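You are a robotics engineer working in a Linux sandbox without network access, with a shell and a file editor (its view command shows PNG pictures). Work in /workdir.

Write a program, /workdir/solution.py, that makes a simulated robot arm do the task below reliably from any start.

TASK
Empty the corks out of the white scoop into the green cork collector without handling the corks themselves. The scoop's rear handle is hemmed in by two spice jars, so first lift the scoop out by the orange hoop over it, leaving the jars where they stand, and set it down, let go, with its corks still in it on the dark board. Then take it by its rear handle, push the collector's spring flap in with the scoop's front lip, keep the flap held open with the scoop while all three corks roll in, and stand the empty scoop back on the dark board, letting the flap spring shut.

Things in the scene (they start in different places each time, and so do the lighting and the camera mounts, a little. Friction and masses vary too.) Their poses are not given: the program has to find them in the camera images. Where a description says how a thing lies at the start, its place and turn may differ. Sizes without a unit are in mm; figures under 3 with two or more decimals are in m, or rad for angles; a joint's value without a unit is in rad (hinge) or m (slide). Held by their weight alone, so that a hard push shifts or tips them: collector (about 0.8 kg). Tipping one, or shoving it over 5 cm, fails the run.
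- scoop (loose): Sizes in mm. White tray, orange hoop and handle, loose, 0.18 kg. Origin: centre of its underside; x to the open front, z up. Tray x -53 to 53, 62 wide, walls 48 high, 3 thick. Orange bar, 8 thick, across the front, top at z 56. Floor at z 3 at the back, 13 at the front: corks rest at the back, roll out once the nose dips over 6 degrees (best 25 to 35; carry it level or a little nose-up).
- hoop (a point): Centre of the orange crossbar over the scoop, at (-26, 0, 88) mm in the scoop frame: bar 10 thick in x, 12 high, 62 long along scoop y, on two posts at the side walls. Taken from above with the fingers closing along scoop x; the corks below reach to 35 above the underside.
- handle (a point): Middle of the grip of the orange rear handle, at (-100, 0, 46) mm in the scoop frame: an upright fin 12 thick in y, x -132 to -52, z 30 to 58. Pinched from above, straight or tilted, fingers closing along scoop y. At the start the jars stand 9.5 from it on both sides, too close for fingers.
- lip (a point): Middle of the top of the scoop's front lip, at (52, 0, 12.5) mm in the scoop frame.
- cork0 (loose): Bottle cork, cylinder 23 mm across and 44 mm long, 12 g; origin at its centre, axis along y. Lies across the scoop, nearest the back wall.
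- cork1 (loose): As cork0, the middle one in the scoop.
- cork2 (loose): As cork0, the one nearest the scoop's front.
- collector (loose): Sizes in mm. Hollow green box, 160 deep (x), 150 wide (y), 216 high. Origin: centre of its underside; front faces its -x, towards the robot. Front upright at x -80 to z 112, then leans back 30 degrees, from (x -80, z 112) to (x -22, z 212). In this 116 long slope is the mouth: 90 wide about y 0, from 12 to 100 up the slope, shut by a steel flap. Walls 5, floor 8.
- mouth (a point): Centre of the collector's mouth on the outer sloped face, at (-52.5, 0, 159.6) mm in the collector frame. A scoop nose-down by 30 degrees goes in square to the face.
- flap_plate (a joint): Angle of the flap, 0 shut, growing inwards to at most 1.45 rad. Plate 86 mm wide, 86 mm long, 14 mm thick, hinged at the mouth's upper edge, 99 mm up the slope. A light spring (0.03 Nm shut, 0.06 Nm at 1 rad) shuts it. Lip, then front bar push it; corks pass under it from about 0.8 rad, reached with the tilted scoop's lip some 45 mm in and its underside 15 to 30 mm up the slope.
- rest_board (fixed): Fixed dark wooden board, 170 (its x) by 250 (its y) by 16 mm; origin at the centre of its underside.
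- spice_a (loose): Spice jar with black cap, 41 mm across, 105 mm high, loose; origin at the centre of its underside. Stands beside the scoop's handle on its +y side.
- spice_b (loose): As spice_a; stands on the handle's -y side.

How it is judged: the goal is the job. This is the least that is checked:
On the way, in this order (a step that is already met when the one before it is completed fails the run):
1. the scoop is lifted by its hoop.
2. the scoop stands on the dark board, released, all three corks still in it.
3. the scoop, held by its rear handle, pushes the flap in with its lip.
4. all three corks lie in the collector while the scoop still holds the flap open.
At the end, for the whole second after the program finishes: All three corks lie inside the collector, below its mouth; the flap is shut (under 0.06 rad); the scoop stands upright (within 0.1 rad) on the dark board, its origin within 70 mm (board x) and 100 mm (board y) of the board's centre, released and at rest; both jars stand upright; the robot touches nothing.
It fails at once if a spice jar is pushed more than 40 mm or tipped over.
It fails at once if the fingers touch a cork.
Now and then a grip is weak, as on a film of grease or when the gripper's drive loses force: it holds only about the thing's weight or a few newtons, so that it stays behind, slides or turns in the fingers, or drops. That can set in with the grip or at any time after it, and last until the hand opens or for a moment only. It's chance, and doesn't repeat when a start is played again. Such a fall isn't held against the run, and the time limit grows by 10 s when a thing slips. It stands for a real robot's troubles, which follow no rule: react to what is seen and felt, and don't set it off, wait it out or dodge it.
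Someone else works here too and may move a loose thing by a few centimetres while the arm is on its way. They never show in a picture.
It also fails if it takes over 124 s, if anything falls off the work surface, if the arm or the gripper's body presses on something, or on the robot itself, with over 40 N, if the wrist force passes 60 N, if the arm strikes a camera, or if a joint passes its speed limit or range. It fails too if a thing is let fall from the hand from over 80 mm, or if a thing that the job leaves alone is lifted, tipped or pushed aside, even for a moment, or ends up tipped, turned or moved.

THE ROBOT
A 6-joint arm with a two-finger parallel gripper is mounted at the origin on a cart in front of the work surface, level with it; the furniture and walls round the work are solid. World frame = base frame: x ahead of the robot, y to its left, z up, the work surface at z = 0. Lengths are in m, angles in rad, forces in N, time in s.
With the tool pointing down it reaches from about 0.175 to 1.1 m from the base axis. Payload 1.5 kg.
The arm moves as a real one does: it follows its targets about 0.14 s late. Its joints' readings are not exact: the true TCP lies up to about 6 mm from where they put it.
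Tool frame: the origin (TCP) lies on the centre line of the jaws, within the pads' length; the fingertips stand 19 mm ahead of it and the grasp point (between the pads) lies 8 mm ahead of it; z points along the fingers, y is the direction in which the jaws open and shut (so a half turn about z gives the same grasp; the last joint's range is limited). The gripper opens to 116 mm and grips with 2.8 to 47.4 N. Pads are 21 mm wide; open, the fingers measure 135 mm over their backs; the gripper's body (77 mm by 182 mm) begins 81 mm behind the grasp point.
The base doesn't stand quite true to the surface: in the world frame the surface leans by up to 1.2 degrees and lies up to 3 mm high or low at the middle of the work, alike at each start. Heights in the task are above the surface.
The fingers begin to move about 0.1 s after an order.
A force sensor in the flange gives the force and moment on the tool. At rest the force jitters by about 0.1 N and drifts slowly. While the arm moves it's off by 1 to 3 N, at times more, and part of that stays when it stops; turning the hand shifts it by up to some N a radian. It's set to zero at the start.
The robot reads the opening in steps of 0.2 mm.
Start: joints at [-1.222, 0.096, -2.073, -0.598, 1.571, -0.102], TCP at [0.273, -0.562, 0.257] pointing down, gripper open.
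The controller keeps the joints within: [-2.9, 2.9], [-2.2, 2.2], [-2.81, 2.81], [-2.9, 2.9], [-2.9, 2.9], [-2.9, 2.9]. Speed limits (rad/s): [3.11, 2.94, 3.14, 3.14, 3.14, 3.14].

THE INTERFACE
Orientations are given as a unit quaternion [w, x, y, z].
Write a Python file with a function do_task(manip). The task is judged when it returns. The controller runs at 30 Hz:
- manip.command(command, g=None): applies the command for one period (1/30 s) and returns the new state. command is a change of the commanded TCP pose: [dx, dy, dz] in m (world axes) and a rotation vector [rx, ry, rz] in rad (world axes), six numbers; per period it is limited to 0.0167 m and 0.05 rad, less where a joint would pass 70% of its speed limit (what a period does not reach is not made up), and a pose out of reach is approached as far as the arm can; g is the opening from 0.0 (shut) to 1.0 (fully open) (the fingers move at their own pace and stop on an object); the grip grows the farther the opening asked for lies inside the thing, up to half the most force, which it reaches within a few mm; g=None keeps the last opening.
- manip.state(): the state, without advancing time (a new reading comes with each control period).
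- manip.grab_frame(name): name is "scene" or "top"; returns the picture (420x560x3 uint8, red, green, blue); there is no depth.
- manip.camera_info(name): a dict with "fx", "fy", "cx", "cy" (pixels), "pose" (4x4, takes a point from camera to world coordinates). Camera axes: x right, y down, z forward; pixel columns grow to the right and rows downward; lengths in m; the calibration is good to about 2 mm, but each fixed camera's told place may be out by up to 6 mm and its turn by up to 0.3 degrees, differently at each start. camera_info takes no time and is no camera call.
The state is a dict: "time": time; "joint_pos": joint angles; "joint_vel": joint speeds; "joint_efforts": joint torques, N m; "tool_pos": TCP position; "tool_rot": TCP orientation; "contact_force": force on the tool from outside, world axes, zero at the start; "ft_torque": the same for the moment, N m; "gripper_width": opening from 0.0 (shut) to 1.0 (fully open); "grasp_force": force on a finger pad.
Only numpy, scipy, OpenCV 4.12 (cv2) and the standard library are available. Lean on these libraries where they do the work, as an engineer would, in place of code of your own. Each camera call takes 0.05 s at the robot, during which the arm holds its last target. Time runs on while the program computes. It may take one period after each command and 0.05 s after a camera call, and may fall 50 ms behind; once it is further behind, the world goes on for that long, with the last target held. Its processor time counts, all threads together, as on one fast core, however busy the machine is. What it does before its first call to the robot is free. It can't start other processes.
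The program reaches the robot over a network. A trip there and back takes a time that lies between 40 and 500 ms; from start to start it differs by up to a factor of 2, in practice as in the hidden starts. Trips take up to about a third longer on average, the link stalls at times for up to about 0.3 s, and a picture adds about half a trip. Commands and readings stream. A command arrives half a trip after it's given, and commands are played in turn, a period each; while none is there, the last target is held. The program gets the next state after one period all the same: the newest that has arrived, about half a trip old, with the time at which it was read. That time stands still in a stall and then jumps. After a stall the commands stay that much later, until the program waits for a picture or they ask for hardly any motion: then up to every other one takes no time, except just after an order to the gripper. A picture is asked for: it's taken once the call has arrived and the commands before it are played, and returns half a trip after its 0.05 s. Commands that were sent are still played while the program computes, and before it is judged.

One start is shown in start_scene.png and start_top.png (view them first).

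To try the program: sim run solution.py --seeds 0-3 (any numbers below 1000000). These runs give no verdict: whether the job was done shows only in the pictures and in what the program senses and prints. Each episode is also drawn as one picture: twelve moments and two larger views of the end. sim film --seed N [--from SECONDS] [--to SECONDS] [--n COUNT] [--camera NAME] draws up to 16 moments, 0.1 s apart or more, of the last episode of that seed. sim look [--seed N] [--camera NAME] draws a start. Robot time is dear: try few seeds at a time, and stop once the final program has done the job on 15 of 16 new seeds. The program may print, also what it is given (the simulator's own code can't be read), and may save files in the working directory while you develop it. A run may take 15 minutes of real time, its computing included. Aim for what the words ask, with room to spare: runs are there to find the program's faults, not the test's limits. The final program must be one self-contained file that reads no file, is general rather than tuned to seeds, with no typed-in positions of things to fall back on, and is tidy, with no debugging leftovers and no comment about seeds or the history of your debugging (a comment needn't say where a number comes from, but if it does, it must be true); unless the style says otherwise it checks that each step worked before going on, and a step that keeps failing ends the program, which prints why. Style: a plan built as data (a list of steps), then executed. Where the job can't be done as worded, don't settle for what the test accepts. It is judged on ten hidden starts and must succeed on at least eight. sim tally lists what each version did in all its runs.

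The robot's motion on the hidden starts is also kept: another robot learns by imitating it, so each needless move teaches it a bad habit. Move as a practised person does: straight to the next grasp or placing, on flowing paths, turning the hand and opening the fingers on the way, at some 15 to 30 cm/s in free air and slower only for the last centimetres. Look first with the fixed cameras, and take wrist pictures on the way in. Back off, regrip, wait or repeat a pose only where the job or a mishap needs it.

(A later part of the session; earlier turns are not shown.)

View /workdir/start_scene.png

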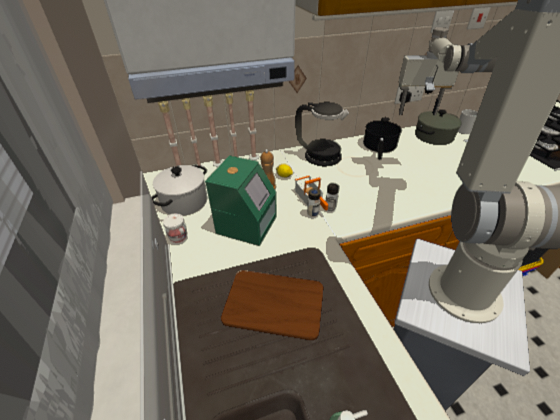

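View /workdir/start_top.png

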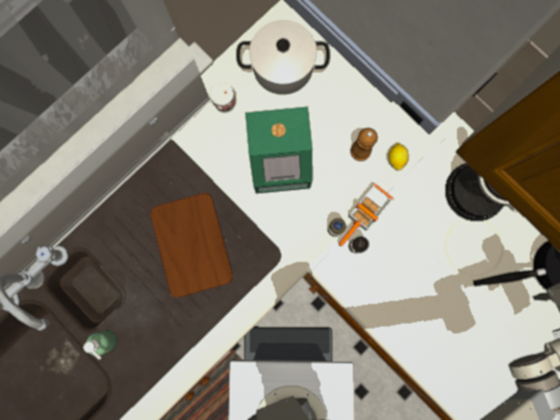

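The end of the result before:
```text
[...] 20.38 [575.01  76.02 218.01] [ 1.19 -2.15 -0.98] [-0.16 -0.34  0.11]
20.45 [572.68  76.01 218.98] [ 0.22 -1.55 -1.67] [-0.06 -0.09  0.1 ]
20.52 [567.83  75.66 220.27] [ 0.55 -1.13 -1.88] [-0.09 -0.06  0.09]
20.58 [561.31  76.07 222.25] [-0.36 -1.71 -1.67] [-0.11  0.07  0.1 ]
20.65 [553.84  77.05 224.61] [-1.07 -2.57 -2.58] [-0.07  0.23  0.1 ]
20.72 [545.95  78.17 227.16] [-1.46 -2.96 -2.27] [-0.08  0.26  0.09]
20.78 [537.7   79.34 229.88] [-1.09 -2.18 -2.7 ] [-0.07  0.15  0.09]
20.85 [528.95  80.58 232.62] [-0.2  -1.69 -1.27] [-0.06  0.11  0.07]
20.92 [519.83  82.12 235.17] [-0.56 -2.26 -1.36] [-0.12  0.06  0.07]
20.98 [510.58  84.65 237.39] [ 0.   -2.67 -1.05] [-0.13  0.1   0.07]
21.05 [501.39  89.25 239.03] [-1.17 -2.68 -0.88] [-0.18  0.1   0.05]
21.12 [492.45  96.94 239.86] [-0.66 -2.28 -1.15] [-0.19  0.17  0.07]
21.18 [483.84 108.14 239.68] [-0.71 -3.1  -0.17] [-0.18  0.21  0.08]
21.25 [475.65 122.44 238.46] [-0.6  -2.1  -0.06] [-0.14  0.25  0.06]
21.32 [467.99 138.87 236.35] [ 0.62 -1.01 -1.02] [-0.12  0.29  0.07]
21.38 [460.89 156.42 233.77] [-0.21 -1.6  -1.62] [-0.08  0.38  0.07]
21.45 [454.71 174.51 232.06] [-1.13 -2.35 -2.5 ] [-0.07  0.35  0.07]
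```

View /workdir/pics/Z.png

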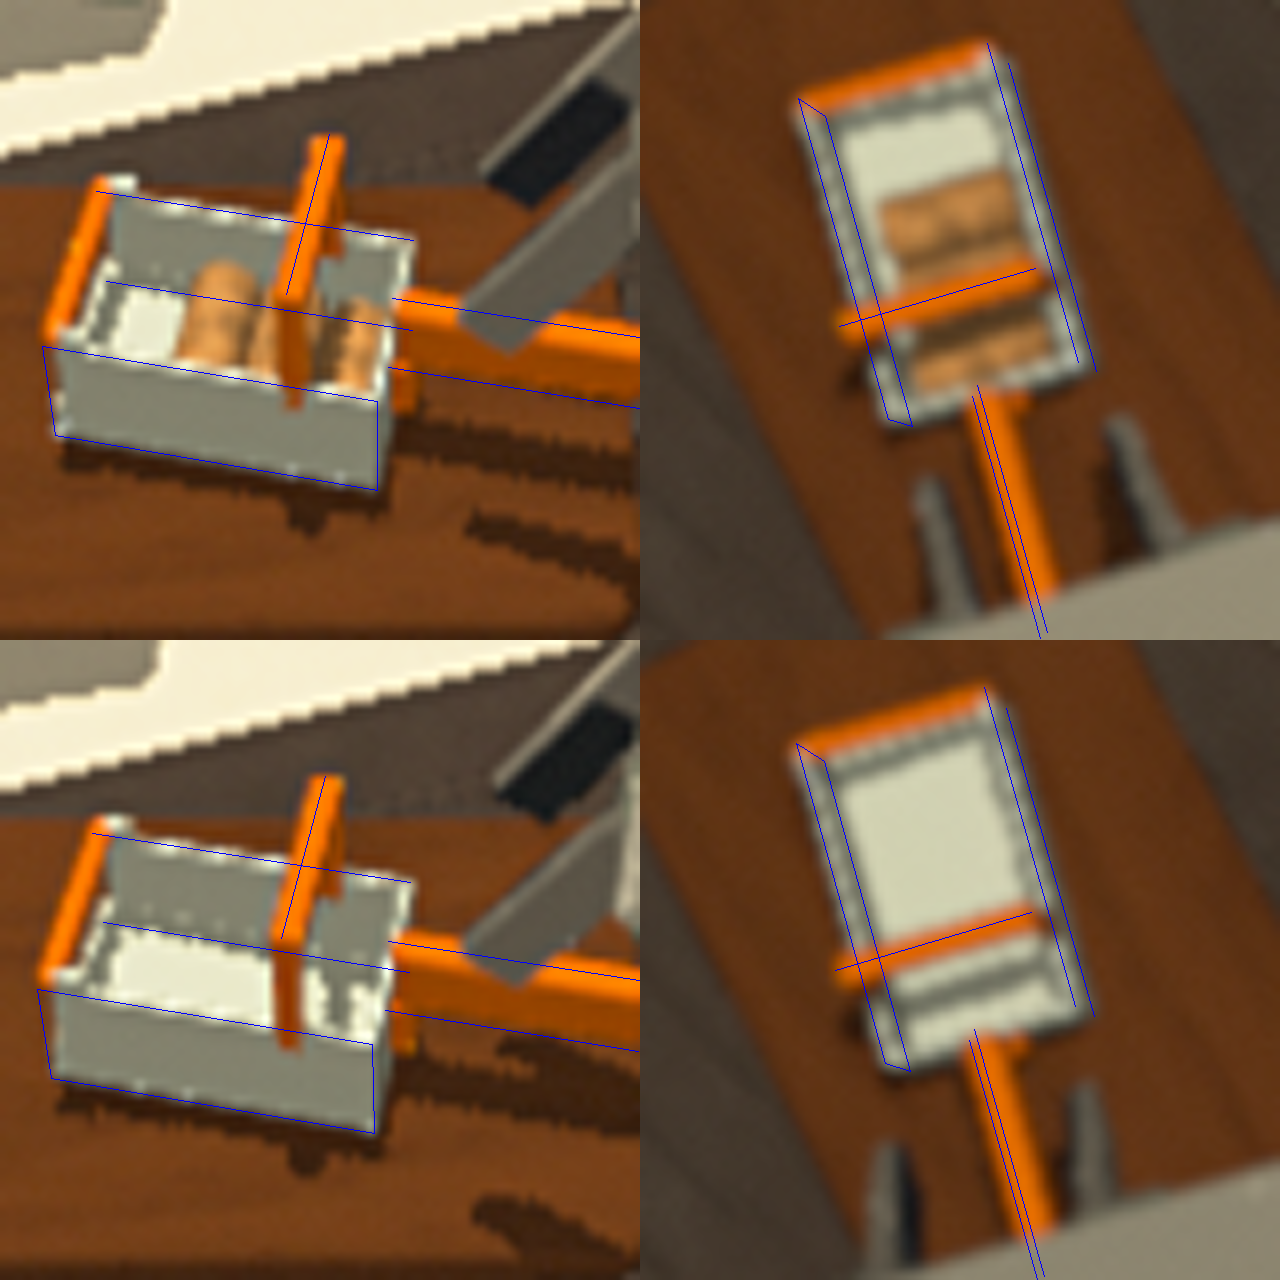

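```bash
cd /workdir; python3 - <<'E'
s=open('solution.py').read()
def rep(a,b):
    global s
    assert s.count(a)==1,(s.count(a),a)
    s=s.replace(a,b)
a=s.index('# Ways into and out'); b=s.index('class Job:')
s=s[:a]+'''# Ways into and out of the mouth: the nose's depth and its height up the slope in mm, the scoop's
# dip in degrees, and the speed. The scoop dips only while its lip is well inside, and it keeps low
# over the sill: near the hinge the flap is so hard to push that the collector would slide.
WAY_IN = [(-14, 17, -3, 0.12), (0, 22, -1, 0.07), (12, 25.5, 0, 0.06), (24, 30, 2, 0.05),
          (26, 24.5, 14, 0.02), (29, 19, 26, 0.02), (38, 18.5, 30, 0.04)]
POURING = (52, 21, 30)
WAY_OUT = [(30, 21, 24, 0.07), (22, 28, 6, 0.04), (-30, 16, 0, 0.15)]


'''+s[b:]
rep("tilt=18 * DEG","tilt=15 * DEG")
rep("CARRY_DIP = -5","CARRY_DIP = -3")
rep("pose(-0.05 * self.collector[:3, 0]) @ self.at_mouth(0, 24,","pose(-0.046 * self.collector[:3, 0]) @ self.at_mouth(0, 24,")
rep("BOARD = Model(painted=[box((-85, 85), (-125, 125), (0, 16))],","BOARD = Model(painted=[box((-84.3, 84.3), (-124.6, 124.6), (1, 15))],    # less its rounded edges")
rep('''        self.views = {name: view for name, view in self.views.items() if view.tool is self.arm.target}
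''','''        if self.looked_at != self.arm.commands:
            self.views, self.looked_at = {}, self.arm.commands
''')
rep("        self.views = {}\n        self.board = self.collector = None","        self.views, self.looked_at = {}, 0\n        self.board = self.collector = None")
rep("        self.target = self.tcp\n\n    @property\n    def state","        self.target, self.commands = self.tcp, 0\n\n    @property\n    def state")
rep("        self.target = T\n","        self.target, self.commands = T, self.commands + 1\n")
a=s.index('    def way_out'); b=s.index('    # ---- actions')
s=s[:a]+'''    def leave_for(self, goal):
        """Swing the scoop to `goal`, first drawing it out of the mouth if it is in there."""
        inside = self.clearance(self.held)[0] < 0.01
        route = [(self.at_mouth(*place), speed) for *place, speed in WAY_OUT
                 if inside and place[0] * MM < self.depth()]
        self.carry(route + self.swing(route[-1][0] if route else self.held, goal), ease=0.5)

'''+s[b:]
s=s.replace("carry_via_way_out","leave_for")
rep('''    def on_board(''','''    def pouring_pose(self):
        """The scoop right inside the mouth; steeper with each repeat, for a cork that will not roll."""
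        depth, height, dip = POURING
        repeats = min(self.pours - 1, 2)
        return self.at_mouth(depth, height - 4 * repeats, dip + 5 * repeats)

    def depth(self):
        """How far the held scoop's nose is inside the mouth."""
        return apply(inv(self.collector @ SLOPE) @ self.held, NOSE)[0]

    def on_board(''')
a=s.index('    def pour(self)'); b=s.index('    def carry_back')
s=s[:a]+'''    def push_flap(self):
        self.pours += 1
        route = [(self.at_mouth(*place), speed) for *place, speed in WAY_IN]
        self.carry(route + [(self.pouring_pose(), 0.04)], ease=0.35)
        self.arm.wait(0.15)

    def hold_flap(self):
        """Wait for the corks to roll in, first following the collector if it has given way."""
        if self.depth() < OPEN_DEPTH:
            self.carry([(self.pouring_pose(), 0.03)], ease=0.3)
            self.arm.wait(0.3)
            self.check_in_mouth()
        self.arm.wait(0.7)

'''+s[b:]
a=s.index('    def check_in_mouth'); b=s.index('    def check_emptied')
s=s[:a]+'''    def check_in_mouth(self):
        held = self.see_held_scoop("scene")
        if held is not None:    # the flap presses the nose down
            sag = np.clip(dip_of(inv(self.held) @ held), 0, 10 * DEG)
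            self.grip = self.grip @ about(HANDLE_POINT, dip=sag)
        self.see_collector()
        require(self.depth() > 0.02, "the scoop has not gone into the mouth")

    def check_flap_held(self):
        self.check_held()
        require(self.depth() >= OPEN_DEPTH, "the flap is not open far enough")

'''+s[b:]
rep("POURING = (52, 21, 30)\n","POURING = (52, 21, 30)\nOPEN_DEPTH = 0.045\n")
rep('''    Step("pour", Job.pour, Job.check_in_mouth, Job.pour_again),
''','''    Step("push flap", Job.push_flap, Job.check_in_mouth, Job.pour_again),
    Step("hold flap", Job.hold_flap, Job.check_flap_held, Job.pour_again),
''')
open('solution.py','w').write(s)
r=open('rec.py').read()
r=r.replace("            F=np","            if st.name=='hold flap': _notes.append('depth=%.1f'%(job.depth()*1e3))\n            F=np")
open('rec.py','w').write(r)
E
python3 tv.py | cut -c1-60; cat solution.py rec.py > dev.py; sim run dev.py --seeds 5-8
```

```text
0 0.26 0.15 [1.0, 1.0, 1.0, 0.97, 0.92, 0.89] [ 0.01  0.16 -
1 0.21 0.14 [1.0, 0.98, 1.0, 0.99, 0.95, 0.78] [0.29 0.63 0.
2 0.21 0.15 [1.0, 1.0, 1.0, 0.96, 0.95, 0.85] [0.29 0.24 0.3
3 0.20 0.15 [1.0, 0.97, 1.0, 0.98, 0.91, 0.79] [0.06 0.39 0.
4 0.25 0.14 [1.0, 1.0, 1.0, 1.0, 0.92, 0.78] [-0.08 -0.07 -0
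5 0.21 0.14 [1.0, 0.89, 1.0, 1.0, 0.92, 0.78] [-0.06  0.16 -
6 0.21 0.14 [1.0, 1.0, 1.0, 1.0, 0.94, 0.8] [-0.07 -0.07 -0.
7 0.22 0.14 [1.0, 0.8, 1.0, 1.0, 0.91, 0.74] [0.37 0.47 0.25
8 0.21 0.16 [1.0, 1.0, 1.0, 0.99, 0.91, 0.78] [0.4  0.51 0.3
9 0.22 0.15 [1.0, 0.89, 1.0, 1.0, 0.94, 0.84] [0.07 0.06 0.1
10 0.22 0.15 [1.0, 1.0, 1.0, 1.0, 0.93, 0.78] [0.4  0.58 0.3
11 0.21 0.14 [1.0, 1.0, 1.0, 0.97, 0.93, 0.83] [-0.13 -0.26 
seed 5: ran (41.55 s, 0.39 s of it while the program computed)
  peaks (forces smoothed over 0.04 s; joint_speed as a share of its limit): {'wrist_N': 17.94, 'joint_speed': 0.7}
  printed:
     0.0 find things    dF=0.0 q3=0.00 B2=0.94 C2=1.00 S2=0.83 scoop [ 456.9 -145.9    0.3  -34.1] col [705.   58.4  -0.9  -7.1]
     0.7 reach hoop     dF=5.3 q3=-2.52 S1=0.77 C1=1.00 scoop [-0.3  0.4 -0.   0.3] col [-0.2  0.4  0.  -0.4]
     3.5 grip hoop      dF=2.0 q3=-2.55 
     5.3 carry to board dF=2.6 q3=-2.55 
     8.7 set down       dF=21.1 q3=-2.29 scoop [-198.4  395.4   16.1   26.3] creep=5.1
    10.1 reach handle   dF=4.8 q3=-2.48 S1=0.86 corks=2.78 C1=1.00 bias [-3.4  0.4 -0. ] scoop [ 0.  -0.8  0.   0.2] col [-3.2 -0.5 -0.1  0.4]
    12.4 grip handle    dF=2.3 q3=-2.49 
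    14.2 heft           dF=1.2 q3=-2.48 M=0.018
    'heft' failed: the grip is weak.
    17.3 reach handle   dF=1.6 q3=-2.48 S2=0.81 S1=0.85 corks=2.78 C1=1.00 scoop [-0.6 -2.8  0.  -0.2] col [ 0.1  0.  -0.1 -0. ]
    18.4 grip handle    dF=2.4 q3=-2.49 
    20.2 heft           dF=2.6 q3=-2.49 M=0.275
    20.8 carry to mouth dF=2.3 q3=-2.67 S2=0.86 held-nominal [ 2.1 -1.   1.7  0.1 -0.6  0. ] nose [-39.3  -1.    4.    0.1 -33.6  -0. ] C2=0.95 col [ 0.2  0.1 -0.1 -0. ]
    23.0 push flap      dF=8.1 q3=-2.67 S1=0.86 held-nominal [ -9.4   3.7 -17.2   0.   10.6   0. ] nose [41.7  3.7 -5.9  0.  10.6  0. ] C1=0.27 C1=0.91 col [58.7  0.5 -0.1  0.2]
    'push flap' failed: the scoop has not gone into the mouth.
    25.8 carry to mouth dF=9.2 q3=-2.59 S2=0.88 held-nominal [ -4.3  -2.6 -10.5   0.    6.3   0. ] nose [-34.1  -3.  -15.    0.  -25.6  -0. ] C2=0.89 col [1.1 0.2 0.  0.1]
    27.6 push flap      dF=2.8 q3=-2.60 S1=0.75 held-nominal [ 7.2  0.  -0.5 -0.  -1.1  0. ] nose [59.2 -0.  16.9 -0.   3.9  0. ] C1=0.91 col [ 9.  -0.3  0.  -0.4]
    30.5 hold flap      dF=1.0 q3=-2.01 S1=0.67 held-nominal [ 3.4  3.1 -1.2 -0.  -0.7  0. ] nose [55.4  3.1 16.2 -0.   4.3  0. ] C1=0.92 col [-0.1  0.1  0.1  0. ] depth=52.1
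    32.4 carry back     dF=3.7 q3=-2.57 S2=0.89 held-nominal [ 3.1 -1.1 -8.9  0.1  1.3  0. ] nose [-136.6  202.9 -105.8    0.2  -12.8    0. ] corks=0.00
    35.3 stand scoop    dF=13.7 q3=-2.49 scoop [-4.1  3.8 -0.  -0.2]
    39.0 retire         dF=1.8 q3=-2.50 S1=0.87 corks=0.00 C1=0.98 scoop [ 2.3 -1.1 -0.   1.3] col [-0.6 -0.1 -0.1  0.3]
    Done: the scoop is empty and stands on the board, and the flap is shut.
    data/r_0.33113.pkl
seed 6: ran (29.23 s, 0.26 s of it while the program computed)
  peaks (forces smoothed over 0.04 s; joint_speed as a share of its limit): {'wrist_N': 18.17, 'joint_speed': 0.58}
  printed:
     0.0 find things    dF=0.0 q3=0.00 B2=1.00 C2=1.00 S2=0.86 scoop [ 570.1 -256.8    2.3   -7.5] col [711.7  24.9   1.   -4. ]
     0.8 reach hoop     dF=2.9 q3=-2.23 S1=0.83 C1=1.00 scoop [-0. -0.  0. -0.] col [-0.1  0.1  0.  -0.2]
     3.4 grip hoop      dF=1.8 q3=-2.23 
     5.2 carry to board dF=3.3 q3=-2.40 
     9.2 set down       dF=22.1 q3=-2.23 scoop [-132.3  580.    16.     3.4] creep=7.3
    10.9 reach handle   dF=5.0 q3=-2.42 S1=0.95 corks=2.72 C1=1.00 bias [-3.6  0.3 -0. ] scoop [-0.  -0.4  0.  -0.3] col [-3.5 -0.2  0.   0.2]
    13.2 grip handle    dF=1.7 q3=-2.44 
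    14.9 heft           dF=2.4 q3=-2.43 M=0.239
    15.6 carry to mouth dF=2.1 q3=-2.69 S2=0.95 held-nominal [-0.2  2.   0.2  0.2 -0.4  0. ] nose [-40.3   2.2   1.3   0.3 -33.4  -0.1] C2=0.97 col [-0.2  0.  -0.   0.1]
    18.0 push flap      dF=4.4 q3=-2.69 S1=0.75 held-nominal [ 7.  -7.6 -9.2 -0.1  5.1 -0. ] nose [58.8 -7.7  7.  -0.1  5.1 -0. ] C1=0.97 col [ 0.2 -0.2 -0.1 -0.3]
    20.8 hold flap      dF=0.8 q3=-2.03 depth=47.6
    21.5 carry back     dF=3.6 q3=-2.65 S2=0.91 held-nominal [ 1.4 -6.3 -8.3  0.1  3.7  0. ] nose [-77.6 290.7 -44.7   0.3 -21.6  -0.1] corks=0.00
    24.6 stand scoop    dF=4.6 q3=-2.44 scoop [-3.6  0.4 -0.   0.3]
    26.7 retire         dF=1.7 q3=-2.46 S1=0.90 corks=0.00 C1=1.00 scoop [ 1.5 -2.9 -0.  -0.1] col [0.  0.1 0.  0.3]
    Done: the scoop is empty and stands on the board, and the flap is shut.
    data/r_0.33890.pkl
seed 7: ran (30.99 s, 0.28 s of it while the program computed)
  peaks (forces smoothed over 0.04 s; joint_speed as a share of its limit): {'wrist_N': 23.25, 'joint_speed': 0.53}
  printed:
     0.0 find things    dF=0.0 q3=0.00 B2=0.94 C2=1.00 S2=0.81 scoop [ 496.1 -207.9    0.6  -32.1] col [698.9  48.   -0.9  -9.2]
     1.0 reach hoop     dF=4.2 q3=-2.40 S1=0.79 C1=1.00 scoop [-0.7 -0.1  0.  -0.1] col [-0.3  0.3  0.  -0.3]
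     3.9 grip hoop      dF=2.4 q3=-2.43 
     5.8 carry to board dF=2.6 q3=-2.44 
     9.5 set down       dF=26.1 q3=-2.32 scoop [-289.6  433.5   16.1   22.6] creep=0.4
    10.6 reach handle   dF=3.1 q3=-2.48 S1=0.92 corks=2.72 C1=1.00 bias [-0.5  0.1 -0. ] scoop [ 0.   0.3  0.  -0.4] col [-0.  -0.3 -0.   0.3]
    13.0 grip handle    dF=2.6 q3=-2.50 
    14.9 heft           dF=1.8 q3=-2.49 M=0.208
    15.6 carry to mouth dF=2.4 q3=-2.67 S2=0.88 held-nominal [-0.2  1.6  2.7  0.1 -0.5  0. ] nose [-41.7   1.7   3.5   0.1 -33.5  -0.1] C2=0.95 col [-0.3  0.1 -0.1  0.1]
    18.1 push flap      dF=3.9 q3=-2.67 S1=0.77 held-nominal [ 2.2 -0.5 -5.1 -0.   1.9  0. ] nose [54.1 -0.6 14.2 -0.   1.9  0. ] C1=0.90 col [ 8.7  0.1  0.  -0.2]
    21.0 hold flap      dF=1.2 q3=-2.05 S1=0.71 held-nominal [ 9.1 -3.5 -0.8 -0.  -0.  -0. ] nose [61.1 -3.5 20.2 -0.  -0.  -0. ] C1=0.91 col [-0.   0.   0.1  0. ] depth=52.0
    23.2 carry back     dF=2.5 q3=-2.60 S2=0.82 held-nominal [ 1.9 -9.9  0.6  0.  -0.8 -0. ] nose [-127.1  217.3  -46.     0.2  -29.4   -0.1] corks=0.00
    26.4 stand scoop    dF=3.5 q3=-2.49 scoop [-0.5 -0.2 -0.   0.6]
    28.2 retire         dF=1.8 q3=-2.51 S1=0.84 corks=0.00 C1=1.00 scoop [1.5 0.  0.  0.6] col [ 0.4 -0.3 -0.   0.2]
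    Done: the scoop is empty and stands on the board, and the flap is shut.
    data/r_0.35614.pkl
seed 8: ran (30.56 s, 0.31 s of it while the program computed)
  peaks (forces smoothed over 0.04 s; joint_speed as a share of its limit): {'wrist_N': 20.1, 'joint_speed': 0.55}
  printed:
     0.0 find things    dF=0.0 q3=0.00 B2=1.00 C2=1.00 S2=0.83 scoop [ 455.4 -210.1    1.8  -37.4] col [712.2  92.9   0.8  10.1]
     1.0 reach hoop     dF=8.1 q3=-2.47 S1=0.80 C1=0.99 scoop [-0.2  0.2  0.   0.2] col [ 0.   0.1 -0.  -0.2]
     3.9 grip hoop      dF=1.7 q3=-2.50 
     5.8 carry to board dF=5.5 q3=-2.50 
     9.5 set down       dF=22.3 q3=-2.19 scoop [-222.8  467.8   16.    47.1] creep=5.5
    11.1 reach handle   dF=6.7 q3=-2.42 S1=0.90 corks=2.78 C1=1.00 bias [-4.1 -0.7 -0. ] scoop [ 0.  -0.8 -0.   0.5] col [-4.1 -0.3 -0.   0.2]
    13.6 grip handle    dF=1.9 q3=-2.45 
    15.5 heft           dF=3.2 q3=-2.45 M=0.209
    16.2 carry to mouth dF=2.2 q3=-2.70 S2=0.81 held-nominal [-1.6  1.6  3.6 -0.1 -0.4  0. ] nose [-43.4   1.5   3.5  -0.1 -33.4   0.1] C2=0.96 col [-0.   0.1 -0.1  0. ]
    18.9 push flap      dF=4.0 q3=-2.68 S1=0.74 held-nominal [ 4.7 -2.9 -7.9  0.1  2.4  0. ] nose [56.6 -2.8 10.9  0.1  2.4  0. ] C1=0.94 col [ 5.5 -0.4  0.  -0.2]
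    21.9 hold flap      dF=0.6 q3=-2.02 depth=45.4
    22.6 carry back     dF=2.8 q3=-2.65 S2=0.89 held-nominal [-0.9 -0.5 -0.3 -0.1  1.8  0. ] nose [ -2.1 228.5  22.2  -0.2 -26.2   0.1] corks=0.00
    25.8 stand scoop    dF=3.3 q3=-2.45 scoop [-4.2  0.9  0.  -0.5]
    27.8 retire         dF=2.2 q3=-2.47 S1=0.87 corks=0.00 C1=1.00 scoop [ 1.3 -1.1 -0.   0.6] col [-0.5  0.2 -0.   0.3]
    Done: the scoop is empty and stands on the board, and the flap is shut.
    data/r_0.33008.pkl
seed 5 drawn, picture: /workdir/pics/film_24_5.png
seed 6 drawn, picture: /workdir/pics/film_24_6.png
seed 7 drawn, picture: /workdir/pics/film_24_7.png
seed 8 drawn, picture: /workdir/pics/film_24_8.png
4 run
```

```bash
cd /workdir; cat > tr.py <<'E'
import pickle,numpy as np,sys
from solution import *
np.set_printoptions(precision=2,suppress=True,linewidth=200)
d=pickle.load(open(sys.argv[1],'rb'));a=list(map(float,sys.argv[3:]))
for c,g,s in d['log'][::int(sys.argv[2])]:
    t=s['time'];R=Rotation.from_quat(np.roll(s['tool_rot'],-1)).as_matrix();T=np.eye(4);T[:3,:3]=R;T[:3,3]=s['tool_pos'];S=T@inv(HANDLE_GRASP)
    if any(x<t<y for x,y in zip(a[::2],a[1::2])): print('%.2f'%t,(apply(S,NOSE)*1e3).round(1),'%.1f'%(dip_of(S)/DEG),s['contact_force'],s['ft_torque'],round(s['grasp_force'],1),round(s['gripper_width']*116,1))
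E
python3 tr.py data/r_0.33113.pkl 1 14 15.6 23.3 25.6; python3 show.py data/r_0.33113.pkl; cp data/r_0.33113.pkl data/shove.pkl
```

View /workdir/pics/F.png

```text
14.03 [563.6 286.1  14.8] -0.1 [-2.47 -1.68 -0.65] [-0.08  0.35  0.08] 0.0 28.2
14.06 [563.7 286.2  14.9] -0.2 [-2.45 -1.83 -0.57] [-0.09  0.35  0.1 ] 0.0 23.8
14.09 [563.7 286.2  14.9] -0.2 [-2.67 -2.06 -0.58] [-0.09  0.35  0.09] 0.0 19.5
14.12 [563.8 286.3  14.9] -0.2 [-2.96 -1.21 -0.84] [-0.02  0.36  0.11] 0.1 15.0
14.16 [563.8 286.4  14.9] -0.2 [-3.56  0.22 -0.08] [0.12 0.44 0.14] 23.7 11.8
14.19 [563.8 286.4  14.9] -0.2 [-2.96 -1.69 -0.77] [-0.16  0.39  0.04] 23.6 11.8
14.22 [563.8 286.3  14.9] -0.2 [-2.81 -1.79 -0.64] [-0.18  0.38  0.04] 23.6 11.8
14.26 [563.8 286.4  14.9] -0.2 [-2.78 -2.   -0.89] [-0.15  0.38  0.04] 23.6 11.8
14.29 [563.8 286.4  14.9] -0.2 [-2.83 -2.09 -0.9 ] [-0.17  0.39  0.03] 23.6 11.8
14.32 [563.8 286.4  14.9] -0.2 [-2.94 -1.91 -0.73] [-0.15  0.41  0.06] 23.6 11.8
14.36 [563.8 286.3  14.9] -0.1 [-2.86 -1.46 -0.24] [-0.05  0.4   0.13] 10.0 12.0
14.39 [563.9 286.1  14.9] -0.1 [-2.74 -1.47 -0.88] [-0.03  0.4   0.13] 5.6 12.0
14.43 [564.  286.   14.9] -0.1 [-2.69 -1.12 -0.43] [-0.01  0.4   0.14] 4.9 12.0
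14.46 [564.1 285.9  14.9] -0.1 [-2.96 -1.15 -0.6 ] [-0.01  0.41  0.13] 4.7 12.0
14.49 [564.1 285.8  14.9] -0.1 [-2.92 -1.18 -0.44] [-0.01  0.4   0.14] 4.7 12.0
14.53 [564.2 285.7  14.9] -0.1 [-2.96 -1.18 -0.41] [-0.01  0.4   0.14] 4.6 12.0
14.56 [564.2 285.6  14.9] -0.1 [-2.91 -1.11 -0.41] [-0.01  0.4   0.14] 4.6 12.0
14.59 [564.3 285.6  15.2] -0.2 [-2.75 -1.4  -1.76] [-0.08  0.41  0.12] 4.6 12.0
14.62 [564.5 285.6  16. ] -0.2 [-2.29 -1.31 -1.44] [-0.11  0.36  0.1 ] 4.6 12.0
14.66 [564.5 285.6  16.9] -0.1 [-2.45 -1.17 -1.42] [-0.05  0.36  0.13] 4.6 12.0
14.69 [564.6 285.5  18.2] -0.1 [-2.22 -1.66 -1.59] [-0.08  0.38  0.14] 4.6 12.0
14.72 [564.8 285.7  20.1] -0.1 [-2.33 -1.38 -1.02] [-0.18  0.38  0.08] 4.6 12.0
14.76 [565.3 285.9  22.2] -0.2 [-2.35 -2.   -0.83] [-0.22  0.36  0.03] 4.6 12.0
14.79 [565.7 286.2  24.3] -0.3 [-2.78 -2.49 -1.17] [-0.25  0.38  0.02] 4.6 12.0
14.82 [566.1 286.5  25.9] -0.3 [-2.76 -2.02 -0.82] [-0.22  0.38  0.04] 4.6 12.0
14.86 [566.4 286.7  27. ] -0.4 [-2.4  -2.06 -1.05] [-0.21  0.37  0.03] 4.6 12.0
14.89 [566.4 286.7  27.5] -0.4 [-2.55 -2.28 -0.82] [-0.23  0.39  0.02] 4.6 12.0
14.93 [566.4 286.7  27.7] -0.4 [-2.45 -2.15 -0.98] [-0.22  0.36  0.03] 4.6 12.0
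14.96 [566.4 286.6  27.7] -0.4 [-2.34 -1.56 -0.55] [-0.21  0.34  0.04] 4.6 12.0
14.99 [566.3 286.6  27.6] -0.3 [-2.47 -1.54 -0.31] [-0.2   0.32  0.07] 4.6 12.0
15.03 [566.3 286.6  27.5] -0.3 [-2.53 -1.56 -0.11] [-0.18  0.32  0.05] 4.6 12.0
15.06 [566.2 286.6  27.5] -0.3 [-2.82 -1.6  -0.52] [-0.16  0.32  0.07] 4.6 12.0
15.09 [566.2 286.6  27.5] -0.3 [-2.71 -1.55 -0.33] [-0.16  0.32  0.07] 4.6 12.0
15.12 [566.2 286.6  27.5] -0.3 [-2.53 -1.82 -0.34] [-0.16  0.33  0.06] 4.6 12.0
15.16 [566.2 286.6  27.4] -0.3 [-2.74 -1.63 -0.1 ] [-0.15  0.32  0.06] 4.6 12.0
15.19 [566.1 286.6  27. ] -0.3 [-3.12 -1.25  0.59] [-0.12  0.31  0.1 ] 4.6 12.0
15.22 [565.7 286.5  25.9] -0.2 [-3.05 -1.26  0.19] [-0.02  0.33  0.13] 4.6 12.0
15.26 [565.7 286.5  24.8] -0.2 [-3.07 -0.89  0.02] [0.   0.32 0.13] 4.6 12.0
15.29 [565.6 286.4  23.4] -0.3 [-2.88 -1.24 -0.23] [0.01 0.31 0.15] 4.6 12.0
15.32 [565.4 286.3  21.5] -0.2 [-2.13 -0.84 -0.54] [0.02 0.3  0.17] 4.6 12.0
15.36 [564.9 286.   19.4] -0.2 [-2.21 -1.09 -0.67] [0.01 0.28 0.16] 4.6 12.0
15.39 [564.4 285.7  17.3] -0.1 [-2.18 -0.95 -1.12] [0.03 0.31 0.16] 4.6 12.0
15.43 [564.  285.4  15.8] -0.0 [-1.9  -0.91 -0.66] [0.02 0.3  0.15] 4.6 12.0
15.46 [563.8 285.2  14.7] -0.0 [-2.44 -0.9  -0.48] [0.03 0.31 0.16] 4.6 12.0
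15.49 [563.6 285.1  14.1] 0.0 [-2.77 -1.65 -0.91] [-0.07  0.35  0.07] 0.0 12.8
15.53 [563.6 285.1  13.8] 0.0 [-2.77 -1.34 -0.79] [-0.07  0.33  0.08] 0.0 15.6
15.56 [563.7 285.1  13.9] -0.0 [-2.62 -1.35 -0.69] [-0.07  0.34  0.1 ] 0.0 19.1
15.59 [563.8 285.2  14.1] -0.0 [-2.4  -1.76 -0.63] [-0.07  0.32  0.08] 0.0 23.1
23.33 [589.   73.2 132.2] -3.2 [-2.1  -0.92 -3.41] [0.06 0.82 0.13] 23.7 11.8
23.37 [588.6  73.  130.9] -3.0 [-3.6  -1.79 -4.06] [0.   1.05 0.08] 23.7 11.8
23.40 [588.6  72.8 129.6] -2.9 [-3.25 -1.87 -2.18] [-0.06  0.65  0.06] 23.7 11.8
23.43 [589.4  72.5 128.5] -2.8 [-3.55 -1.74 -3.94] [-0.04  0.84  0.07] 23.7 11.8
23.47 [591.6  72.3 128.1] -2.8 [-3.73 -1.22 -3.51] [-0.03  0.87  0.07] 23.7 11.8
23.50 [595.   72.1 128.5] -2.8 [-3.66 -0.86 -3.25] [-0.04  0.8   0.08] 23.7 11.8
23.53 [599.1  71.9 129.1] -2.8 [-3.83 -0.77 -3.42] [-0.06  0.72  0.1 ] 23.7 11.8
23.57 [603.4  71.6 129.4] -2.7 [-3.73 -1.48 -3.32] [-0.05  0.68  0.09] 23.7 11.8
23.60 [607.8  71.3 129.6] -2.6 [-4.15 -2.01 -3.28] [-0.06  0.66  0.1 ] 23.7 11.8
23.63 [611.9  71.  129.7] -2.5 [-3.81 -1.9  -3.31] [-0.05  0.63  0.08] 23.7 11.8
23.67 [615.6  70.7 129.8] -2.3 [-3.33 -1.59 -4.1 ] [-0.05  0.63  0.1 ] 23.7 11.8
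23.70 [618.8  70.4 129.8] -2.1 [-3.38 -1.82 -3.69] [-0.05  0.64  0.1 ] 23.7 11.8
23.73 [621.6  70.1 129.5] -1.9 [-3.63 -1.64 -3.87] [-0.05  0.63  0.1 ] 23.7 11.8
23.77 [624.2  69.8 129.3] -1.6 [-2.7  -1.51 -3.81] [-0.07  0.63  0.08] 23.7 11.8
23.80 [626.6  69.5 129.1] -1.4 [-2.65 -1.93 -3.9 ] [-0.08  0.63  0.1 ] 23.7 11.8
23.83 [628.8  69.2 128.9] -1.1 [-2.24 -1.33 -3.84] [-0.07  0.63  0.09] 23.7 11.8
23.87 [630.9  69.  128.6] -0.9 [-4.75 -1.57 -2.75] [-0.05  0.95  0.06] 23.7 11.8
23.90 [632.9  68.8 128.3] -0.7 [-5.35 -0.81 -1.89] [-0.02  1.02  0.07] 23.7 11.8
23.93 [635.   68.5 128. ] -0.5 [-5.69 -1.13 -2.19] [-0.01  1.    0.08] 23.7 11.8
23.97 [637.   68.3 127.6] -0.3 [-5.55 -1.36 -1.66] [-0.02  1.    0.1 ] 23.7 11.8
24.00 [638.8  68.1 127. ] -0.1 [-5.12 -1.41 -1.81] [-0.    0.97  0.08] 23.7 11.8
24.03 [640.6  67.8 126.4] 0.2 [-5.6  -1.61 -1.77] [-0.03  0.98  0.1 ] 23.7 11.8
24.07 [642.4  67.6 125.8] 0.4 [-4.75 -1.54 -2.17] [-0.03  0.92  0.09] 23.7 11.8
24.10 [644.1  67.4 125.3] 0.6 [-4.65 -1.83 -2.32] [-0.01  1.03  0.12] 23.7 11.8
24.13 [645.7  67.2 124.6] 0.9 [-4.9  -1.92 -2.91] [0.01 0.99 0.11] 23.7 11.8
24.17 [647.2  67.  124. ] 1.2 [-5.07 -1.55 -2.2 ] [-0.02  1.04  0.09] 23.7 11.8
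24.20 [648.6  66.8 123.3] 1.6 [-5.03 -1.37 -2.45] [-0.01  0.98  0.09] 23.7 11.8
24.23 [649.8  66.6 122.5] 2.0 [-5.   -1.12 -2.57] [-0.03  0.96  0.1 ] 23.7 11.8
24.27 [650.7  66.5 120.9] 2.7 [-4.15 -1.62 -2.08] [-0.03  0.8   0.09] 23.7 11.8
24.30 [651.   66.4 118.5] 3.5 [-4.14 -0.79 -2.41] [0.   0.85 0.08] 23.7 11.8
24.33 [651.   66.2 115.9] 4.6 [-3.35 -1.21 -3.11] [-0.04  0.57  0.1 ] 23.7 11.8
24.37 [651.1  66.1 113.9] 5.7 [-3.5  -1.94 -3.2 ] [-0.03  0.61  0.09] 23.7 11.8
24.40 [651.2  66.1 112.4] 6.9 [-4.28 -0.85 -1.9 ] [-0.02  0.76  0.08] 23.7 11.8
24.43 [651.3  66.1 111.6] 8.2 [-4.81 -0.55 -1.7 ] [-0.02  0.87  0.06] 23.7 11.8
24.47 [651.8  66.  111.5] 9.5 [-4.11 -1.18 -2.77] [-0.06  0.81  0.06] 23.7 11.8
24.50 [652.3  66.1 111.6] 10.8 [-4.03 -1.72 -2.23] [-0.07  0.77  0.06] 23.7 11.8
24.53 [652.7  66.  111.8] 12.2 [-4.01 -1.94 -2.65] [-0.07  0.76  0.06] 23.7 11.8
24.57 [653.1  66.  111.9] 13.6 [-3.54 -1.79 -2.6 ] [-0.06  0.76  0.04] 23.7 11.8
24.60 [653.3  66.  112.1] 15.0 [-3.82 -1.73 -2.87] [-0.07  0.68  0.06] 23.7 11.8
24.63 [653.8  66.  113. ] 16.3 [-2.82 -1.34 -2.62] [-0.04  0.69  0.05] 23.7 11.8
24.67 [654.2  66.  113.9] 17.6 [-3.25 -1.56 -1.39] [-0.04  0.68  0.03] 23.7 11.8
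24.70 [654.6  66.  114.4] 18.9 [-3.69 -1.44 -1.57] [-0.06  0.67  0.05] 23.7 11.8
24.73 [655.   66.  114.6] 20.3 [-3.12 -1.63 -1.76] [-0.06  0.64  0.07] 23.7 11.8
24.77 [655.4  66.  114.6] 21.6 [-2.84 -1.07 -0.96] [-0.05  0.6   0.05] 23.7 11.8
24.80 [655.9  65.9 114.4] 22.8 [-3.28 -1.5  -0.59] [-0.04  0.58  0.05] 23.7 11.8
24.83 [656.6  65.8 114.3] 23.9 [-3.39 -1.87  0.5 ] [-0.04  0.55  0.07] 23.7 11.8
24.87 [657.6  65.8 114.1] 24.9 [-2.92 -2.19  1.16] [-0.06  0.52  0.05] 23.7 11.8
24.90 [658.6  65.7 113.9] 25.8 [-3.16 -1.96  2.56] [-0.06  0.48  0.05] 23.7 11.8
24.93 [659.6  65.5 113.5] 26.6 [-3.55 -1.52  1.95] [-0.03  0.46  0.07] 23.7 11.8
24.97 [660.5  65.4 112.9] 27.3 [-2.91 -1.38  2.58] [-0.03  0.5   0.08] 23.7 11.8
25.00 [661.4  65.3 112.2] 27.9 [-3.49 -1.55  2.1 ] [-0.01  0.49  0.09] 23.7 11.8
25.03 [662.3  65.2 111.5] 28.5 [-3.06 -1.52  2.27] [-0.01  0.46  0.07] 23.7 11.8
25.07 [663.2  65.  110.8] 28.9 [-2.9  -1.27  1.95] [-0.01  0.44  0.06] 23.7 11.8
25.10 [664.2  64.9 110.1] 29.3 [-2.7  -1.9   2.36] [-0.03  0.43  0.08] 23.7 11.8
25.13 [665.3  64.8 109.5] 29.6 [-3.08 -2.02  2.93] [-0.02  0.44  0.08] 23.7 11.8
25.17 [666.3  64.6 108.7] 29.8 [-2.79 -1.96  1.95] [-0.02  0.41  0.08] 23.7 11.8
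25.20 [667.1  64.5 108. ] 29.9 [-2.88 -1.63  2.96] [-0.02  0.42  0.07] 23.7 11.8
25.23 [668.1  64.4 107.3] 30.0 [-3.85 -1.54  4.9 ] [-0.02  0.51  0.1 ] 23.7 11.8
25.27 [669.1  64.3 106.8] 30.1 [-3.12 -1.06  4.36] [-0.02  0.41  0.09] 23.7 11.8
25.30 [669.7  64.2 105.9] 30.2 [-2.45 -1.58  1.  ] [-0.01  0.32  0.09] 23.7 11.8
25.33 [670.3  64.  105.1] 30.3 [-3.42 -1.14  3.23] [0.01 0.52 0.09] 23.7 11.8
25.37 [671.   63.9 104.4] 30.3 [-2.94 -1.34  2.32] [0.01 0.42 0.08] 23.7 11.8
25.40 [671.7  63.8 103.7] 30.4 [-3.52 -1.39  2.79] [-0.    0.39  0.08] 23.7 11.8
25.43 [672.4  63.7 103.3] 30.4 [-3.22 -1.41  4.04] [-0.01  0.4   0.09] 23.7 11.8
25.47 [673.1  63.6 103.2] 30.4 [-3.37 -1.26  4.46] [-0.02  0.42  0.09] 23.7 11.8
```

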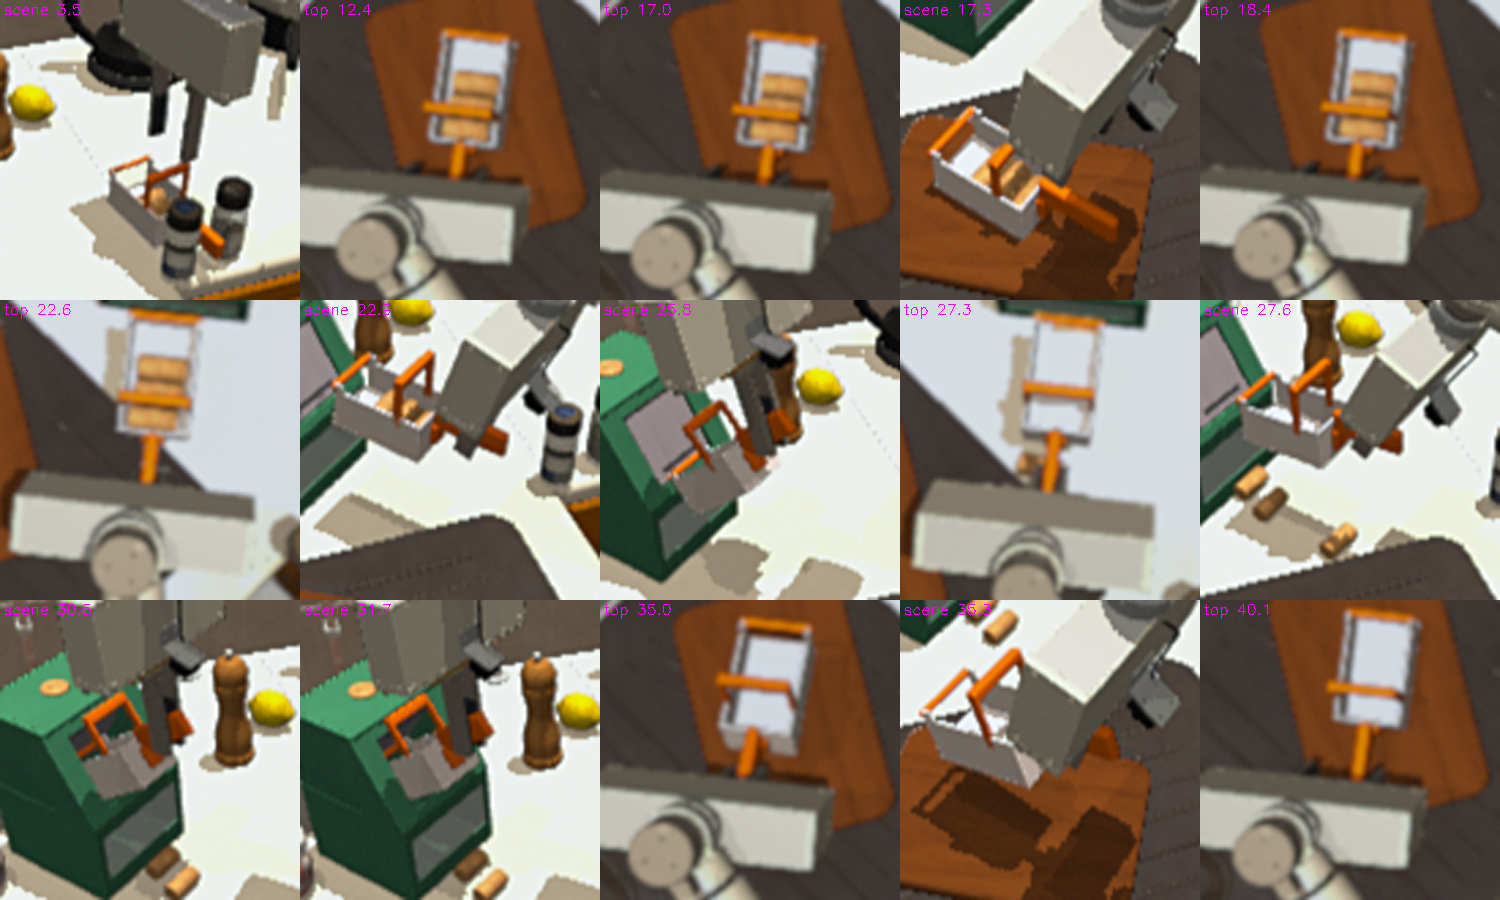

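```bash
cd /workdir; cat > tq.py <<'E'
import pickle,numpy as np,sys
np.set_printoptions(precision=2,suppress=True,linewidth=200)
d=pickle.load(open(sys.argv[1],'rb'));k=[k for n,k in d['marks'] if n=='push flap'][0]
for c,g,s in d['log'][k-4:k+24]: print('%.2f'%s['time'],c[:3]*1e3,c[3:]*57.3,s['tool_pos']*1e3,s['joint_vel'],s['ft_torque'][1].round(2))
E
python3 tq.py data/shove.pkl; python3 tq.py data/r_0.33890.pkl;  python3 tr.py data/r_0.35614.pkl 2 18.6 20.8
```

```text
22.19 [ 0.02 -0.03 -0.  ] [-0. -0. -0.] [434.89 115.69 172.01] [-0.51 -0.01 -0.06 -0.13  0.12 -0.46] 0.66
22.23 [0. 0. 0.] [0. 0. 0.] [436.25 109.58 172.08] [-0.44  0.   -0.04 -0.11  0.11 -0.4 ] 0.67
22.26 [0. 0. 0.] [0. 0. 0.] [437.58 104.43 172.31] [-0.37  0.   -0.02 -0.09  0.09 -0.33] 0.65
22.29 [0. 0. 0.] [0. 0. 0.] [438.83 100.26 172.69] [-0.29  0.   -0.01 -0.09  0.08 -0.27] 0.7
23.00 [ 0.06 -0.   -0.  ] [ 0.  0. -0.] [442.48  92.72 172.35] [-0. -0.  0. -0.  0.  0.] 0.69
23.03 [ 0.27 -0.02 -0.  ] [ 0.  0. -0.] [442.5   92.62 172.35] [-0.01  0.   -0.    0.   -0.    0.  ] 0.7
23.07 [ 0.69 -0.06 -0.  ] [ 0.    0.01 -0.  ] [442.52  92.5  172.34] [-0.01  0.   -0.    0.   -0.    0.  ] 0.69
23.10 [ 1.3 -0.1 -0. ] [ 0.    0.02 -0.  ] [442.56  92.37 172.34] [-0.01  0.   -0.    0.    0.   -0.  ] 0.69
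23.13 [ 2.02 -0.16 -0.01] [ 0.    0.04 -0.01] [442.59  92.27 172.34] [-0.01  0.   -0.    0.    0.    0.  ] 0.69
23.17 [ 2.74 -0.22 -0.01] [ 0.    0.05 -0.01] [442.6   92.19 172.33] [-0.  0.  0. -0. -0.  0.] 0.7
23.20 [ 3.35 -0.27 -0.01] [ 0.01  0.06 -0.01] [442.61  92.14 172.34] [-0.    0.    0.   -0.01 -0.   -0.  ] 0.71
23.23 [ 3.75 -0.3  -0.01] [ 0.01  0.07 -0.01] [442.63  92.09 172.32] [-0.  0.  0. -0.  0. -0.] 0.69
23.27 [ 3.89 -0.32  0.01] [ 0.01  0.09 -0.01] [442.62  92.05 172.25] [-0.    0.01  0.    0.    0.    0.  ] 0.68
23.30 [ 3.81 -0.32  0.05] [ 0.01  0.11 -0.01] [442.69  91.98 172.18] [-0.01  0.02 -0.   -0.02 -0.    0.  ] 0.38
23.33 [ 3.59 -0.32  0.11] [ 0.02  0.15 -0.01] [442.68  91.94 171.84] [-0.01  0.04 -0.    0.01  0.02 -0.02] 0.82
23.37 [ 3.33 -0.32  0.19] [ 0.02  0.19 -0.01] [442.41  91.76 170.91] [-0.02  0.07  0.01 -0.01  0.01 -0.02] 1.05
23.40 [ 3.07 -0.32  0.26] [ 0.03  0.23 -0.01] [442.48  91.51 169.87] [-0.02  0.11  0.04  0.   -0.   -0.02] 0.65
23.43 [ 2.83 -0.32  0.32] [ 0.03  0.27 -0.  ] [443.39  91.25 169.04] [-0.03  0.14  0.11 -0.01  0.02 -0.03] 0.84
23.47 [ 2.65 -0.32  0.35] [ 0.04  0.29 -0.  ] [445.57  91.04 168.8 ] [-0.04  0.18  0.17 -0.    0.02 -0.03] 0.87
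23.50 [ 2.53 -0.31  0.34] [ 0.04  0.29 -0.  ] [448.97  90.83 169.16] [-0.05  0.2   0.23  0.01  0.02 -0.04] 0.8
23.53 [ 2.44 -0.31  0.28] [ 0.03  0.28 -0.  ] [453.1   90.63 169.74] [-0.05  0.21  0.28  0.08  0.02 -0.04] 0.72
23.57 [ 2.36 -0.3   0.21] [ 0.03  0.25 -0.  ] [457.49  90.39 170.23] [-0.05  0.2   0.3   0.14  0.03 -0.04] 0.68
23.60 [ 2.27 -0.29  0.12] [ 0.03  0.22 -0.  ] [461.9   90.13 170.69] [-0.06  0.19  0.3   0.18  0.03 -0.04] 0.66
23.63 [ 2.19 -0.28  0.05] [ 0.03  0.2  -0.  ] [466.11  89.86 171.2 ] [-0.05  0.16  0.29  0.2   0.03 -0.04] 0.63
23.67 [ 2.13 -0.27  0.01] [ 0.02  0.18 -0.  ] [469.94  89.58 171.7 ] [-0.05  0.13  0.26  0.23  0.04 -0.04] 0.63
23.70 [ 2.08 -0.26  0.01] [ 0.02  0.18 -0.  ] [473.34  89.29 172.15] [-0.05  0.1   0.25  0.26  0.04 -0.04] 0.64
23.73 [ 2.04 -0.26  0.05] [ 0.02  0.19 -0.  ] [476.32  88.99 172.52] [-0.05  0.08  0.23  0.28  0.04 -0.04] 0.63
23.77 [ 2.   -0.25  0.12] [ 0.03  0.2  -0.  ] [479.03  88.67 172.88] [-0.05  0.06  0.22  0.28  0.04 -0.04] 0.63
17.22 [ 0.01 -0.01 -0.  ] [-0. -0.  0.] [439.49  69.   173.57] [-0.51  0.   -0.01 -0.09  0.14 -0.46] 0.57
17.25 [0. 0. 0.] [0. 0. 0.] [440.96  63.02 174.16] [-0.44  0.    0.   -0.08  0.13 -0.4 ] 0.56
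17.28 [0. 0. 0.] [0. 0. 0.] [442.18  58.01 174.69] [-0.36  0.01  0.   -0.07  0.1  -0.32] 0.56
17.32 [0. 0. 0.] [0. 0. 0.] [443.07  54.01 174.94] [-0.28  0.02 -0.   -0.06  0.09 -0.26] 0.58
18.01 [ 0.06 -0.01  0.  ] [ 0.  0. -0.] [445.05  44.29 172.07] [-0.  0.  0. -0. -0. -0.] 0.59
18.04 [ 0.27 -0.04  0.01] [ 0.  0. -0.] [445.11  44.23 172.1 ] [-0.01  0.    0.01  0.    0.    0.  ] 0.65
18.07 [ 0.69 -0.09  0.04] [ 0.    0.01 -0.  ] [445.32  44.17 172.26] [-0.    0.    0.01  0.   -0.    0.  ] 0.62
18.11 [ 1.29 -0.17  0.07] [ 0.    0.02 -0.01] [445.6   44.12 172.47] [-0.    0.    0.01  0.    0.   -0.  ] 0.6
18.14 [ 2.   -0.26  0.11] [ 0.    0.03 -0.01] [445.89  44.08 172.69] [-0.    0.    0.02 -0.    0.    0.  ] 0.59
18.18 [ 2.71 -0.35  0.15] [ 0.    0.04 -0.01] [446.13  44.05 172.89] [-0.    0.    0.01  0.    0.    0.  ] 0.6
18.21 [ 3.32 -0.43  0.18] [ 0.    0.05 -0.02] [446.33  44.02 173.04] [-0.   -0.    0.01  0.    0.    0.  ] 0.6
18.24 [ 3.72 -0.48  0.2 ] [ 0.    0.05 -0.02] [446.46  44.   173.14] [-0.    0.    0.01  0.   -0.   -0.  ] 0.61
18.27 [ 3.9  -0.5   0.22] [ 0.01  0.06 -0.02] [446.57  43.98 173.2 ] [-0.    0.    0.01 -0.    0.   -0.  ] 0.62
18.31 [ 3.85 -0.48  0.24] [ 0.01  0.08 -0.02] [446.74  43.96 173.22] [-0.    0.01  0.02 -0.    0.   -0.  ] 0.63
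18.34 [ 3.68 -0.44  0.26] [ 0.01  0.11 -0.02] [447.1   43.91 173.27] [-0.    0.03  0.03 -0.    0.   -0.  ] 0.64
18.38 [ 3.45 -0.39  0.29] [ 0.01  0.16 -0.01] [447.79  43.84 173.35] [-0.01  0.05  0.06  0.    0.   -0.  ] 0.66
18.41 [ 3.19 -0.32  0.32] [ 0.01  0.2  -0.01] [448.95  43.69 173.48] [-0.01  0.08  0.09  0.    0.   -0.01] 0.67
18.44 [ 2.95 -0.27  0.35] [ 0.02  0.25 -0.01] [450.75  43.47 173.75] [-0.01  0.12  0.13  0.    0.   -0.01] 0.68
18.48 [ 2.75 -0.22  0.37] [ 0.02  0.28 -0.  ] [453.21  43.17 174.13] [-0.02  0.15  0.17 -0.    0.   -0.01] 0.7
18.51 [ 2.6  -0.19  0.35] [ 0.02  0.29 -0.  ] [456.33  42.8  174.65] [-0.02  0.18  0.21 -0.    0.   -0.01] 0.69
18.54 [ 2.5  -0.17  0.31] [ 0.02  0.29 -0.  ] [460.01  42.34 175.33] [-0.02  0.2   0.24  0.01  0.01 -0.01] 0.65
18.57 [ 2.41 -0.16  0.24] [ 0.02  0.27 -0.  ] [463.88  41.88 175.8 ] [-0.03  0.2   0.26  0.09  0.01 -0.01] 0.58
18.61 [ 2.33 -0.16  0.16] [ 0.02  0.24 -0.  ] [467.61  41.39 175.89] [-0.02  0.2   0.27  0.16  0.01 -0.01] 0.6
18.64 [ 2.25 -0.15  0.08] [ 0.01  0.21 -0.  ] [471.18  40.93 175.8 ] [-0.02  0.18  0.27  0.2   0.   -0.01] 0.6
18.68 [ 2.18 -0.15  0.02] [ 0.01  0.19 -0.  ] [474.59  40.52 175.74] [-0.02  0.16  0.26  0.23  0.01 -0.01] 0.58
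18.71 [ 2.12 -0.15 -0.  ] [ 0.01  0.18 -0.  ] [477.79  40.14 175.76] [-0.02  0.13  0.25  0.25  0.   -0.01] 0.57
18.74 [ 2.07 -0.14  0.02] [ 0.01  0.18 -0.  ] [480.79  39.83 175.88] [-0.01  0.11  0.25  0.28  0.01 -0.  ] 0.58
18.77 [ 2.03 -0.14  0.08] [ 0.01  0.19 -0.  ] [483.6   39.56 176.09] [-0.01  0.08  0.24  0.29  0.   -0.01] 0.58
18.61 [585.4  65.9 128.8] -2.8 [-2.53  1.09 -2.23] [0.13 0.58 0.01] 23.6 11.8
18.68 [588.5  64.9 127.2] -2.7 [-2.97  1.53 -2.57] [0.11 0.6  0.02] 23.6 11.8
18.74 [596.   63.5 128.1] -2.7 [-3.01  1.04 -2.8 ] [0.12 0.55 0.01] 23.6 11.8
18.81 [605.6  62.1 130.4] -2.8 [-1.56  1.12 -0.87] [0.11 0.41 0.03] 23.6 11.8
18.88 [613.6  60.6 130.3] -2.5 [-1.93  1.19 -1.64] [0.1  0.45 0.03] 23.6 11.8
18.94 [619.7  59.4 129.3] -2.0 [-2.51  0.99 -1.4 ] [0.1  0.47 0.01] 23.6 11.8
19.01 [624.8  58.5 128.7] -1.5 [-1.95  0.92 -2.11] [0.1  0.46 0.02] 23.6 11.8
19.07 [629.4  57.8 128.5] -1.1 [-2.05  1.21 -1.99] [0.1  0.44 0.02] 23.6 11.8
19.14 [633.7  57.2 128. ] -0.7 [-1.6   0.54 -2.16] [0.11 0.5  0.01] 23.6 11.8
19.21 [637.5  56.6 127. ] -0.2 [-2.22  1.1  -2.38] [0.11 0.49 0.02] 23.6 11.8
19.27 [640.8  56.1 125.6] 0.2 [-2.88  0.56 -1.4 ] [0.11 0.52 0.01] 23.6 11.8
19.34 [644.   55.5 124.3] 0.8 [-2.44  1.42 -1.55] [0.09 0.5  0.01] 23.6 11.8
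19.41 [647.   55.1 123.1] 1.4 [-2.99  0.43 -1.84] [0.1  0.47 0.02] 23.6 11.8
19.48 [649.3  54.7 121.2] 2.3 [-2.71  1.25 -1.62] [0.09 0.42 0.01] 23.6 11.8
19.54 [650.2  54.5 117. ] 3.9 [-3.57  2.14  1.02] [0.15 0.06 0.13] 23.7 11.8
19.61 [650.9  54.3 114. ] 6.1 [-3.21  1.65  1.32] [0.04 0.03 0.03] 23.7 11.8
19.68 [651.6  54.2 112.7] 8.6 [-2.98  1.82  0.91] [0.   0.04 0.01] 23.7 11.8
19.74 [652.2  54.3 112.3] 11.3 [-2.67  1.48 -1.24] [ 0.09  0.4  -0.01] 23.7 11.8
19.81 [651.9  54.3 111.4] 14.2 [-3.32  1.18 -2.09] [ 0.1   0.47 -0.01] 23.7 11.8
19.88 [652.   54.3 112. ] 16.9 [-3.25  2.24 -1.8 ] [0.11 0.55 0.  ] 23.7 11.8
19.94 [652.4  54.2 112.8] 19.6 [-4.31  1.64 -1.37] [ 0.1   0.52 -0.02] 23.7 11.8
20.01 [653.1  54.2 112.6] 22.2 [-3.73  0.89 -1.67] [0.12 0.46 0.04] 23.7 11.8
20.07 [654.2  54.  111.9] 24.5 [-2.81  1.42 -1.09] [0.1  0.4  0.02] 23.7 11.8
20.14 [655.8  53.7 111. ] 26.3 [-3.6   2.55 -0.84] [0.11 0.35 0.03] 23.7 11.8
20.21 [657.5  53.4 109.7] 27.7 [-1.93  2.25 -0.9 ] [0.07 0.13 0.02] 23.7 11.8
20.27 [659.2  53.1 108.1] 28.8 [-2.57  1.79 -1.51] [0.07 0.23 0.04] 23.7 11.8
20.34 [661.2  52.7 106.7] 29.6 [-3.11  1.08 -1.49] [0.08 0.23 0.03] 23.7 11.8
20.41 [663.3  52.3 105.5] 29.9 [-3.21  1.5  -1.99] [0.08 0.28 0.02] 23.7 11.8
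20.48 [665.5  52.  104.5] 30.1 [-2.85  1.12 -0.4 ] [0.01 0.05 0.03] 23.7 11.8
20.54 [667.7  51.6 103.6] 30.2 [-2.69  1.34 -0.31] [0.02 0.03 0.04] 23.7 11.8
```

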